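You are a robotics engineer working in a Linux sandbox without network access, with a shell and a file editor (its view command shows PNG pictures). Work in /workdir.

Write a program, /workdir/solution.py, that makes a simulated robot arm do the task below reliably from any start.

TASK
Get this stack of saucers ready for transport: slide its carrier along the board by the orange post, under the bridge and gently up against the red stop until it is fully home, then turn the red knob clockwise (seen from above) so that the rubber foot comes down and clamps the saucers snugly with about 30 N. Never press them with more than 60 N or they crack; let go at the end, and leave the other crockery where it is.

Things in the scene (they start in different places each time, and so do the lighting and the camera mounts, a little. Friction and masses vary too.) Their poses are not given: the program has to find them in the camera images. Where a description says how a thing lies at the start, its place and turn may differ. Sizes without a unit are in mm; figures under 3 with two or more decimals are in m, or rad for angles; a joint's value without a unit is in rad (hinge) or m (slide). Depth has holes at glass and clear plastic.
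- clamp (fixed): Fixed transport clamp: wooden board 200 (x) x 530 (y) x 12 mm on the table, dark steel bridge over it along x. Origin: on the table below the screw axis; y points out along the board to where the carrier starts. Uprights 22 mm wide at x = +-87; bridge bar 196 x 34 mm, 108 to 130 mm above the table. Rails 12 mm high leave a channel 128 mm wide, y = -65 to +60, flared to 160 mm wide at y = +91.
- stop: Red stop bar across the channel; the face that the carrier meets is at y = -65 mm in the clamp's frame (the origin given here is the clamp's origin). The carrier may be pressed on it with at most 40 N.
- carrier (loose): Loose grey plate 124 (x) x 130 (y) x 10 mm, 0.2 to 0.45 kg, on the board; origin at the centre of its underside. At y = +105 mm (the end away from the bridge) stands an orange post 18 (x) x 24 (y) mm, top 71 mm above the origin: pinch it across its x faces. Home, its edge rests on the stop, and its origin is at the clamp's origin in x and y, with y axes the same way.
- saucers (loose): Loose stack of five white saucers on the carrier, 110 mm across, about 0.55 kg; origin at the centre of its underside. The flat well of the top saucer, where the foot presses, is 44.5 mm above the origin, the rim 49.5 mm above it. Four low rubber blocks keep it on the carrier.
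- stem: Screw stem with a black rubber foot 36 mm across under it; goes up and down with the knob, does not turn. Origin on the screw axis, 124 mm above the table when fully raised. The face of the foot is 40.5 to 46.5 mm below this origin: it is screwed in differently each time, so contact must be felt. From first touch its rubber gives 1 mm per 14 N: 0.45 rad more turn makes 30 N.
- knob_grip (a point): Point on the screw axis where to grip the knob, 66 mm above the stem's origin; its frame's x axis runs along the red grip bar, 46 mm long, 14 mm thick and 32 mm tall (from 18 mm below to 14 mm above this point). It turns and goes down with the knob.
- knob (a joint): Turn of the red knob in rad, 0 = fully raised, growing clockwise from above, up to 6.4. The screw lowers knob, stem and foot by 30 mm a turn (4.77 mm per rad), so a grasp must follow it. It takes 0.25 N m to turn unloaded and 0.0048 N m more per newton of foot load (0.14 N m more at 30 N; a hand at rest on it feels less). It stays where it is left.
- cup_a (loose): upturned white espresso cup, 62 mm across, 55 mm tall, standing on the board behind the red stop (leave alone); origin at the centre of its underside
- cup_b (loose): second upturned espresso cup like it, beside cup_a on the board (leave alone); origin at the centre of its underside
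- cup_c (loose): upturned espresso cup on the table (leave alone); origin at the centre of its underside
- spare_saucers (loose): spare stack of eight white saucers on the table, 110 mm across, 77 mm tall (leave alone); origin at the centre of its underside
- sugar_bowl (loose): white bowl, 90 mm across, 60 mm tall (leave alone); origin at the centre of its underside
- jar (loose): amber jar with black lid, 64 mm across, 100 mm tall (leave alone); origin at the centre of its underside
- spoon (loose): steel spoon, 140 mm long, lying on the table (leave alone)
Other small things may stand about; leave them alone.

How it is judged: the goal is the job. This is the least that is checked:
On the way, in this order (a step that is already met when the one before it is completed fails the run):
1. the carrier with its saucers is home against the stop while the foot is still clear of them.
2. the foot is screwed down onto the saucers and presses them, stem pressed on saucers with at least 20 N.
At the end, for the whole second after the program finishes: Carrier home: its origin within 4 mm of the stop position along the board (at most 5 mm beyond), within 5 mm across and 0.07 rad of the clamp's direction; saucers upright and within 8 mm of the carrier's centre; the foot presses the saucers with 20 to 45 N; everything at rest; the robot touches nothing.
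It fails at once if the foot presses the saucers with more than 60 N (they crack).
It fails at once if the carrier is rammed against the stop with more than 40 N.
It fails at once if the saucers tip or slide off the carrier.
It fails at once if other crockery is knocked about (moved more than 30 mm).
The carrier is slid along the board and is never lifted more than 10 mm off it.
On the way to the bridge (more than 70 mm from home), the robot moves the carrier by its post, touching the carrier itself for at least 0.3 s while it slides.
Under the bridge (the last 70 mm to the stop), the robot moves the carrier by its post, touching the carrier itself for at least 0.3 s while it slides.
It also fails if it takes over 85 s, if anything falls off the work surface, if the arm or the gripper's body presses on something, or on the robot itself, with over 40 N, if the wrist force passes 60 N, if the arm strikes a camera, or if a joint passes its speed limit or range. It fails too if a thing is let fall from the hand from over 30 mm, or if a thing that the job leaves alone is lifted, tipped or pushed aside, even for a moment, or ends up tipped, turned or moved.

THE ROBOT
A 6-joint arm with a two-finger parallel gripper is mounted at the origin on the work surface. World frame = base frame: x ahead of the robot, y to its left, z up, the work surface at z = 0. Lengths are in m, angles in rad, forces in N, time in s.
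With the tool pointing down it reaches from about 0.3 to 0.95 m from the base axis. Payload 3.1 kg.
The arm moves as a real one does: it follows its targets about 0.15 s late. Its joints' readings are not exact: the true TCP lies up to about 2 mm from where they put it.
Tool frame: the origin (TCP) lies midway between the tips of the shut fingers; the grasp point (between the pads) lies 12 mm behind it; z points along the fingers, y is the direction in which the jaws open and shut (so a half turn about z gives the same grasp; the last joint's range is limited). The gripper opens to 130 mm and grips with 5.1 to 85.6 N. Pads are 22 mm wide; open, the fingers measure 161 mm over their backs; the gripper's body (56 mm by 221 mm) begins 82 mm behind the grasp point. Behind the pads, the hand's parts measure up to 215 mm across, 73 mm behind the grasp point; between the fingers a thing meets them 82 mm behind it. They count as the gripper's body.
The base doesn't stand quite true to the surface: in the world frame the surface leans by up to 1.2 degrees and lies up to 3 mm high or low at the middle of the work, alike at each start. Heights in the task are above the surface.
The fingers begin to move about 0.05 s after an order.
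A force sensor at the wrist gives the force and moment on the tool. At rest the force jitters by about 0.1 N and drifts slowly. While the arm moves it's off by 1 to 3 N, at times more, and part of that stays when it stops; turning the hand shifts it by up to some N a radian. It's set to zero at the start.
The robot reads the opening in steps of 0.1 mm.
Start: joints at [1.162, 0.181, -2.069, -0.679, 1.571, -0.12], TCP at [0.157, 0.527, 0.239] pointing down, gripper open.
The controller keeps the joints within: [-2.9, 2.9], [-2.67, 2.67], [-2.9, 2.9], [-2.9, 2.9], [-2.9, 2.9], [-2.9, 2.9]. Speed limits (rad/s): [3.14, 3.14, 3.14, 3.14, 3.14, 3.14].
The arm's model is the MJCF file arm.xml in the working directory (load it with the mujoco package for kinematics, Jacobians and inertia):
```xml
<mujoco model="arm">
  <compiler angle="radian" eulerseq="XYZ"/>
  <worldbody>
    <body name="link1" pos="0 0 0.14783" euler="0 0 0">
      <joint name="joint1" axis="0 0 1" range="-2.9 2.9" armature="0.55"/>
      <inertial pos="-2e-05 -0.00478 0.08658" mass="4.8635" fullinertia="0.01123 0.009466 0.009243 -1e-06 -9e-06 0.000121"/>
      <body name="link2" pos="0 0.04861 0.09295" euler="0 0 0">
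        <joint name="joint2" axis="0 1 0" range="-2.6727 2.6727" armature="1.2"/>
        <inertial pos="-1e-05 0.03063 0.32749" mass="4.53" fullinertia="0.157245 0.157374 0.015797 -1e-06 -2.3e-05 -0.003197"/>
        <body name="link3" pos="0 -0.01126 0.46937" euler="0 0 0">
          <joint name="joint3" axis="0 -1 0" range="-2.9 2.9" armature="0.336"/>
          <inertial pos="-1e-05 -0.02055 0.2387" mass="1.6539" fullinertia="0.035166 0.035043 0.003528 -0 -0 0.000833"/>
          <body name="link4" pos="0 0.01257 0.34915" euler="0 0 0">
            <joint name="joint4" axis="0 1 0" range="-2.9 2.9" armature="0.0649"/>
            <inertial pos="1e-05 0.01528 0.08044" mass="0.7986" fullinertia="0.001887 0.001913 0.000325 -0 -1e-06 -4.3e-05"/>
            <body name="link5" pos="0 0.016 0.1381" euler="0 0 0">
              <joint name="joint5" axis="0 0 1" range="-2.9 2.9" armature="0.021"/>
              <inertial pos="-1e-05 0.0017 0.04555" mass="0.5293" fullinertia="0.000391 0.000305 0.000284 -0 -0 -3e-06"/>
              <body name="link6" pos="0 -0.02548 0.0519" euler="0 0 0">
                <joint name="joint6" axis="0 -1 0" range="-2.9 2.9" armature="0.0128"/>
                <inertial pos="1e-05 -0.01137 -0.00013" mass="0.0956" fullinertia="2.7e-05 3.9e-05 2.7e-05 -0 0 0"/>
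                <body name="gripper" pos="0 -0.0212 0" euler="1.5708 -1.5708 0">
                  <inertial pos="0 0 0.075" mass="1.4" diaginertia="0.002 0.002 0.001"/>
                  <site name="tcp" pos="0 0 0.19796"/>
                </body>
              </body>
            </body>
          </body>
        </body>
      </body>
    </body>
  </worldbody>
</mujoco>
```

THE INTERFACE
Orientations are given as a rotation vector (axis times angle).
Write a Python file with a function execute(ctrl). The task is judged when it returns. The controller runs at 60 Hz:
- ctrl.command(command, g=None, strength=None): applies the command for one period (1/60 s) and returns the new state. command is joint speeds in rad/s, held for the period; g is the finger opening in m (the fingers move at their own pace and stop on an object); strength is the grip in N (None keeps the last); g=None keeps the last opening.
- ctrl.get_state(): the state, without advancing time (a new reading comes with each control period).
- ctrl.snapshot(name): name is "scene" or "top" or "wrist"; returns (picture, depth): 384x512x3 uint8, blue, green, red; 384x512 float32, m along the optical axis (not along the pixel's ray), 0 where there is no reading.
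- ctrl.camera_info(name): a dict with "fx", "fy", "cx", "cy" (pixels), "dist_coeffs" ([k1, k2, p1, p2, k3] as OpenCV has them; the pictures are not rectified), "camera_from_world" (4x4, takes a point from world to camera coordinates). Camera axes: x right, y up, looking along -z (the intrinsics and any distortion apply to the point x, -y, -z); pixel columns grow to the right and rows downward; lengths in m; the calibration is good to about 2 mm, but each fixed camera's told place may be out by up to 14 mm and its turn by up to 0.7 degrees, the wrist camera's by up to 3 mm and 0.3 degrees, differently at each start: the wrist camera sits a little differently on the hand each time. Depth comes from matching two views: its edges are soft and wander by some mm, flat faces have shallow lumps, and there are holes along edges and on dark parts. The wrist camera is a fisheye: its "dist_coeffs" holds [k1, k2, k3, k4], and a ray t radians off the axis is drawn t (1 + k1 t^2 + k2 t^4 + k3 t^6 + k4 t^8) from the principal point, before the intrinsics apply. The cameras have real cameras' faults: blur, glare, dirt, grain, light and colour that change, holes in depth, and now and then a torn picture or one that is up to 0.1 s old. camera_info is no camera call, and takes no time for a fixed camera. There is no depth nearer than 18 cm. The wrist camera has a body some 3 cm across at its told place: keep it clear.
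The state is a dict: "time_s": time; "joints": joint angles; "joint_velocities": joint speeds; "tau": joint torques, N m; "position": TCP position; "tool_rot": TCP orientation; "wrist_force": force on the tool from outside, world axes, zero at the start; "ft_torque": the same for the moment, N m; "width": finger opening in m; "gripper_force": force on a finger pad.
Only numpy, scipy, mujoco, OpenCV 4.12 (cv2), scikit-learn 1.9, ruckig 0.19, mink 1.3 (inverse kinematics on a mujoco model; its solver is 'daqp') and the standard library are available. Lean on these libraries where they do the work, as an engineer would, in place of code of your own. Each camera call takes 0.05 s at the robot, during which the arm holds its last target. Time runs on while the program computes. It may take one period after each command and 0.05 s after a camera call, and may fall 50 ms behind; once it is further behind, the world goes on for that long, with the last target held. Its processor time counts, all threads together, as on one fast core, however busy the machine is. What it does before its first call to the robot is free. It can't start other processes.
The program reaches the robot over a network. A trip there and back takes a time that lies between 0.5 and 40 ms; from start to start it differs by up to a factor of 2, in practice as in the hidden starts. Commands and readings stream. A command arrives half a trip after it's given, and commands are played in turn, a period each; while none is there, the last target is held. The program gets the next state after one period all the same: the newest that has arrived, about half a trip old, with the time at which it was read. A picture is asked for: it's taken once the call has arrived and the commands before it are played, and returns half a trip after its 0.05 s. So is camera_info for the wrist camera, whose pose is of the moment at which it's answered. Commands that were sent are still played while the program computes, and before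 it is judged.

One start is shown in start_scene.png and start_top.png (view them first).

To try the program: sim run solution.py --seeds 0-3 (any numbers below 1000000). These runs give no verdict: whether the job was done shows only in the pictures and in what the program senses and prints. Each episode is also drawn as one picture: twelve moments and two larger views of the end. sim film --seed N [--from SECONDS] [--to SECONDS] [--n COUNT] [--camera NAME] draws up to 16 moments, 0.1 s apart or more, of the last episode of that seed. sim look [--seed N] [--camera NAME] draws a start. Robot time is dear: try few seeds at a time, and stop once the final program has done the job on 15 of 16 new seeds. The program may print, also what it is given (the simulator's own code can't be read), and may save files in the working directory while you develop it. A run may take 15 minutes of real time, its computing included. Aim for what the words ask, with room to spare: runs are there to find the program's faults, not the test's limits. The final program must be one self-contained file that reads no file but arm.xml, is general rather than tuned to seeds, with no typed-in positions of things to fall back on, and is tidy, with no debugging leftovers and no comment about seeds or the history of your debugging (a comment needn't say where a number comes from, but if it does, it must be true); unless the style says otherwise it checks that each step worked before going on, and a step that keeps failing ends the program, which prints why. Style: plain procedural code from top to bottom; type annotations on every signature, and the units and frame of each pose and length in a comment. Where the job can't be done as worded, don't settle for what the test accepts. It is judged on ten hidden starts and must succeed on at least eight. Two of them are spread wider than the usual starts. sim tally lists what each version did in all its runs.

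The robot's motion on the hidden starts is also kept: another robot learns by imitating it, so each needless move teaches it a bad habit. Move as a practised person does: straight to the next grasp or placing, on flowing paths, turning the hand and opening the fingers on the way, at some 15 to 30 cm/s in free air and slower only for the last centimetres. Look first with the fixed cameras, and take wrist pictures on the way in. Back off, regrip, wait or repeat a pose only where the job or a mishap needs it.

View /workdir/start_scene.png

View /workdir/start_top.png

```bash
cd /workdir; ls -la; sim --help; sim run --help; sim look --help; sim film --help; nproc; python -V
```

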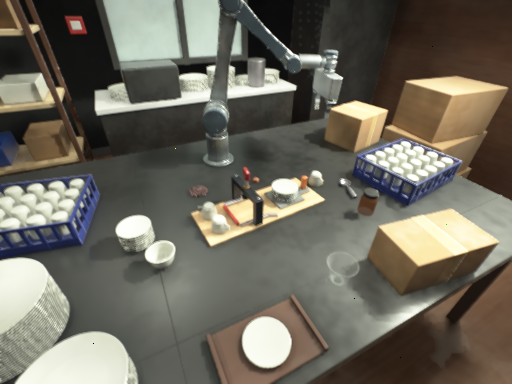

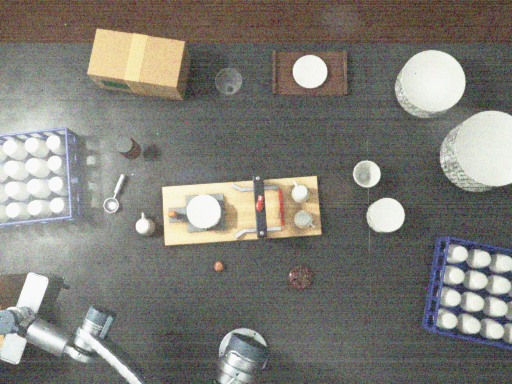

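```text
total 640
drwxr-xr-x  3 agent agent   4096 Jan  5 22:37 .
drwxr-xr-x 23 root  root    4096 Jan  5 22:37 ..
-rw-r--r--  1 agent agent   2080 Jan  1  1970 arm.xml
drwxr-xr-x  2 agent agent   4096 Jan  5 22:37 pics
-rw-r--r--  1 agent agent 232039 Jan  1  1970 start_scene.png
-rw-r--r--  1 agent agent 404817 Jan  1  1970 start_top.png
usage: sim [-h] {run,look,film,tally} ...

positional arguments:
  {run,look,film,tally}

options:
  -h, --help            show this help message and exit
usage: sim run [-h] [--seeds SEEDS] [--film] program

positional arguments:
  program

options:
  -h, --help     show this help message and exit
  --seeds SEEDS
  --film
usage: sim look [-h] [--seed SEED] [--camera CAMERA]

options:
  -h, --help       show this help message and exit
  --seed SEED
  --camera CAMERA
usage: sim film [-h] [--seed SEED] [--from START] [--to STOP] [--n N]
                [--camera CAMERA]

options:
  -h, --help       show this help message and exit
  --seed SEED
  --from START
  --to STOP
  --n N
  --camera CAMERA
4
Python 3.13.15
```

```bash
cd /workdir; ls pics; for s in 1 2 3 4 5 6; do sim look --seed $s --camera top; done; sim look --seed 1 --camera wrist; ls pics; sim tally
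```

```text
picture: /workdir/pics/look_1.png
picture: /workdir/pics/look_2.png
picture: /workdir/pics/look_3.png
picture: /workdir/pics/look_4.png
picture: /workdir/pics/look_5.png
picture: /workdir/pics/look_6.png
picture: /workdir/pics/look_7.png
look_1.png
look_2.png
look_3.png
look_4.png
look_5.png
look_6.png
look_7.png
no runs yet
```

```bash
cd /workdir; python -c "
import cv2,numpy as np
im=[cv2.imread(f'pics/look_{i}.png') for i in range(1,8)]
print([i.shape for i in im])
im=[cv2.resize(i,(512,384)) for i in im]
im+= [im[0]*0]*2
cv2.imwrite('m.png',np.vstack([np.hstack(im[i:i+3]) for i in (0,3,6)]))"
```

View /workdir/m.png

```text
[(384, 512, 3), (384, 512, 3), (384, 512, 3), (384, 512, 3), (384, 512, 3), (384, 512, 3), (384, 512, 3)]
```

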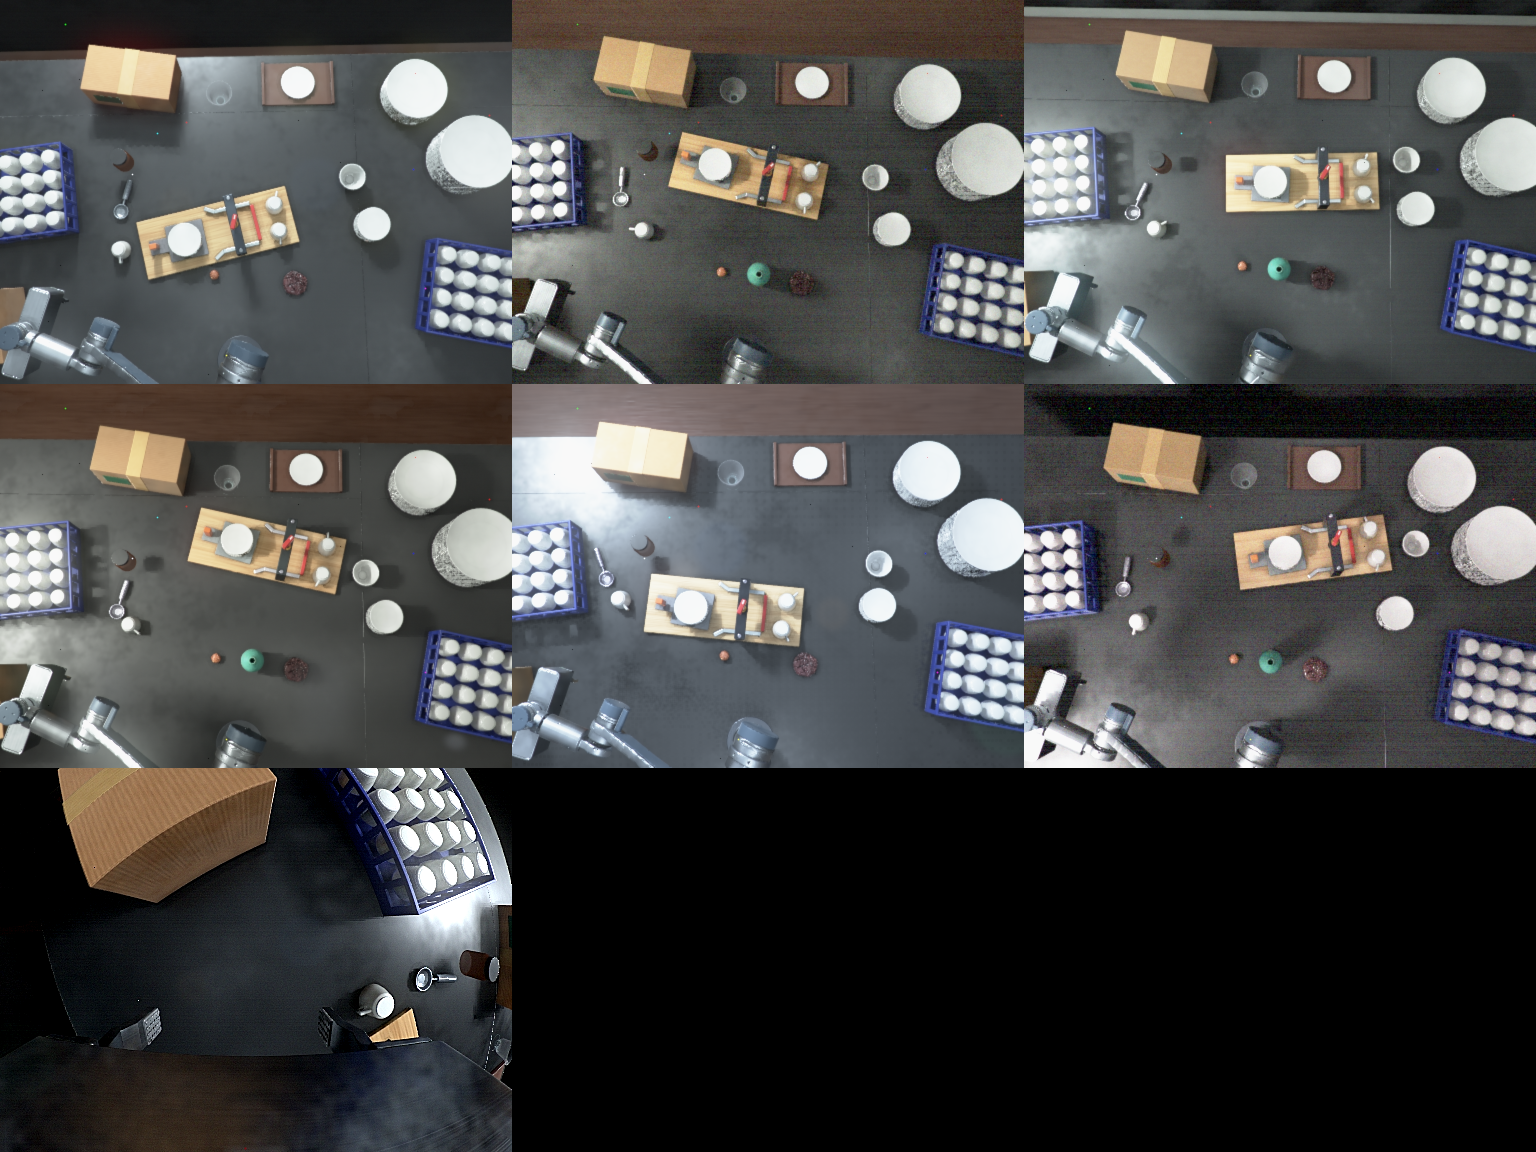

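```bash
cd /workdir; mkdir -p data; cat > grab.py <<'E'
import pickle, numpy as np, os, time
def execute(ctrl):
    d={'state':ctrl.get_state()}
    for n in ('top','scene','wrist'):
        d[n]=(ctrl.camera_info(n),[ctrl.snapshot(n) for _ in range(2 if n!='wrist' else 1)])
    k=int(abs(d['top'][0]['camera_from_world'][0][3])*1e7)
    print(k, os.getcwd())
    pickle.dump(d,open(f'data/fix_{k}.pkl','wb'))
E
sim run grab.py --seeds 0-11; ls data; python -c "
import pickle,glob,numpy as np
np.set_printoptions(precision=4,suppress=True)
d=pickle.load(open(glob.glob('data/fix*')[0],'rb'))
print(d['state'])
for n in ('top','scene','wrist'): print(d[n][0], np.linalg.inv(d[n][0]['camera_from_world']))
"
```

```text
seed 0: ran (1.75 s)
  peaks (forces smoothed over 0.04 s; joint_speed as a share of its limit): {'wrist_N': 0.02, 'joint_speed': 0.0}
  printed:
    530891 /workdir
seed 1: ran (1.72 s)
  peaks (forces smoothed over 0.04 s; joint_speed as a share of its limit): {'wrist_N': 0.02, 'joint_speed': 0.0}
  printed:
    222583 /workdir
seed 2: ran (1.71 s)
  peaks (forces smoothed over 0.04 s; joint_speed as a share of its limit): {'wrist_N': 0.02, 'joint_speed': 0.0}
  printed:
    657632 /workdir
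seed 3: ran (1.75 s)
  peaks (forces smoothed over 0.04 s; joint_speed as a share of its limit): {'wrist_N': 0.02, 'joint_speed': 0.0}
  printed:
    551006 /workdir
seed 4: ran (1.71 s)
  peaks (forces smoothed over 0.04 s; joint_speed as a share of its limit): {'wrist_N': 0.02, 'joint_speed': 0.0}
  printed:
    372688 /workdir
seed 5: ran (1.75 s)
  peaks (forces smoothed over 0.04 s; joint_speed as a share of its limit): {'wrist_N': 0.02, 'joint_speed': 0.0}
  printed:
    479176 /workdir
seed 6: ran (1.73 s)
  peaks (forces smoothed over 0.04 s; joint_speed as a share of its limit): {'wrist_N': 0.02, 'joint_speed': 0.0}
  printed:
    730608 /workdir
seed 7: ran (1.78 s)
  peaks (forces smoothed over 0.04 s; joint_speed as a share of its limit): {'wrist_N': 0.02, 'joint_speed': 0.0}
  printed:
    522249 /workdir
seed 8: ran (1.74 s)
  peaks (forces smoothed over 0.04 s; joint_speed as a share of its limit): {'wrist_N': 0.02, 'joint_speed': 0.0}
  printed:
    891570 /workdir
seed 9: ran (1.75 s)
  peaks (forces smoothed over 0.04 s; joint_speed as a share of its limit): {'wrist_N': 0.02, 'joint_speed': 0.0}
  printed:
    336793 /workdir
seed 10: ran (1.77 s)
  peaks (forces smoothed over 0.04 s; joint_speed as a share of its limit): {'wrist_N': 0.02, 'joint_speed': 0.0}
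  printed:
    677228 /workdir
seed 11: ran (1.71 s)
  peaks (forces smoothed over 0.04 s; joint_speed as a share of its limit): {'wrist_N': 0.02, 'joint_speed': 0.0}
  printed:
    347631 /workdir
12 run
fix_222583.pkl
fix_336793.pkl
fix_347631.pkl
fix_372688.pkl
fix_479176.pkl
fix_522249.pkl
fix_530891.pkl
fix_551006.pkl
fix_657632.pkl
fix_677228.pkl
fix_730608.pkl
fix_891570.pkl
{'time_s': 0.0, 'joints': array([ 1.1619,  0.1808, -2.0694, -0.6768,  1.5737, -0.12  ]), 'joint_velocities': array([ 0.0002,  0.0001,  0.0012, -0.0003,  0.0003,  0.0001]), 'tau': array([ -2.3019, -26.1783,  18.5705,  -4.4557,   0.0633,  -0.1322]), 'position': array([0.1557, 0.5269, 0.238 ]), 'tool_rot': array([-2.5171, -1.8778,  0.0058]), 'wrist_force': array([0., 0., 0.]), 'ft_torque': array([-0.0058,  0.0038,  0.0032]), 'gripper_force': 0.0, 'width': 0.130438}
{'fx': 488.7146666666667, 'fy': 488.576, 'cx': 253.78266666666664, 'cy': 193.56933333333333, 'dist_coeffs': array([0., 0., 0., 0., 0.]), 'camera_from_world': array([[ 0.024 , -0.9997,  0.0026, -0.0677],
       [ 0.9942,  0.0241,  0.1052, -0.5245],
       [-0.1052,  0.0001,  0.9944, -1.6567],
       [ 0.    ,  0.    ,  0.    ,  1.    ]])} [[ 0.024   0.9942 -0.1052  0.3487]
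 [-0.9997  0.0241  0.0001 -0.0549]
 [ 0.0026  0.1052  0.9944  1.7028]
 [ 0.      0.      0.      1.    ]]
{'fx': 263.6088888888889, 'fy': 263.6088888888889, 'cx': 255.5, 'cy': 191.5, 'dist_coeffs': array([-0.0091,  0.0116,  0.    ,  0.    ,  0.    ]), 'camera_from_world': array([[ 0.4747,  0.8801, -0.0017, -0.2394],
       [-0.5161,  0.2799,  0.8095,  0.1971],
       [ 0.713 , -0.3834,  0.5871, -1.4415],
       [ 0.    ,  0.    ,  0.    ,  1.    ]])} [[ 0.4747 -0.5161  0.713   1.2431]
 [ 0.8801  0.2799 -0.3834 -0.3972]
 [-0.0017  0.8095  0.5871  0.6863]
 [ 0.      0.      0.      1.    ]]
{'fx': 239.27040000000002, 'fy': 239.34080000000003, 'cx': 253.48080000000002, 'cy': 218.668, 'dist_coeffs': array([-0.0229,  0.0008, -0.0012, -0.0002]), 'camera_from_world': array([[ 0.9586, -0.2846, -0.0033, -0.01  ],
       [ 0.2758,  0.9317, -0.2362, -0.5031],
       [ 0.0703,  0.2256,  0.9717, -0.551 ],
       [ 0.    ,  0.    ,  0.    ,  1.    ]])} [[ 0.9586  0.2758  0.0703  0.187 ]
 [-0.2846  0.9317  0.2256  0.5902]
 [-0.0033 -0.2362  0.9717  0.4165]
 [ 0.      0.      0.      1.    ]]
```

```bash
cd /workdir; i=0; for k in 530891 222583 657632 551006 372688 479176 730608 522249 891570 336793 677228 347631; do mv data/fix_$k.pkl data/fix$i.pkl; i=$((i+1)); done
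cat > v.py <<'E'
import pickle,numpy as np,cv2
from scipy.spatial.transform import Rotation as R
np.set_printoptions(precision=4,suppress=True)
rows=[]
for s in (0,6,7,8,9,10,11):
    d=pickle.load(open(f'data/fix{s}.pkl','rb'))
    row=[]
    for n,(x0,y0) in (('top',(130,120)),('scene',(150,130))):
        info,ims=d[n]; im,dep=ims[0]
        v,u=np.mgrid[:384,:512]
        P=np.stack([(u-info['cx'])/info['fx']*dep,-(v-info['cy'])/info['fy']*dep,-dep],-1)
        T=np.linalg.inv(info['camera_from_world']); W=P@T[:3,:3].T+T[:3,3]
        h=cv2.applyColorMap(np.clip((W[...,2]+.03)/.24*255,0,255).astype(np.uint8),cv2.COLORMAP_TURBO); h[dep==0]=0
        for a in (im,h): row.append(cv2.resize(a[y0:y0+160,x0:x0+250],None,fx=1.8,fy=1.8,interpolation=cv2.INTER_NEAREST))
    rows.append(np.hstack(row))
    st=d['state'];T=np.eye(4);T[:3,:3]=R.from_rotvec(st['tool_rot']).as_matrix();T[:3,3]=st['position']
    C=np.linalg.inv(T)@np.linalg.inv(d['wrist'][0]['camera_from_world'])
print(T,C)
cv2.imwrite('m.png',np.vstack(rows))
E
python v.py
```

View /workdir/m.png

```text
[[ 0.2849  0.9585 -0.0037  0.1557]
 [ 0.9585 -0.2849 -0.0013  0.5269]
 [-0.0023 -0.0032 -1.      0.238 ]
 [ 0.      0.      0.      1.    ]] [[ 0.0004  0.9722  0.2341  0.0692]
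 [ 1.     -0.0004  0.      0.0114]
 [ 0.0001  0.2341 -0.9722 -0.1788]
 [ 0.      0.      0.      1.    ]]
```

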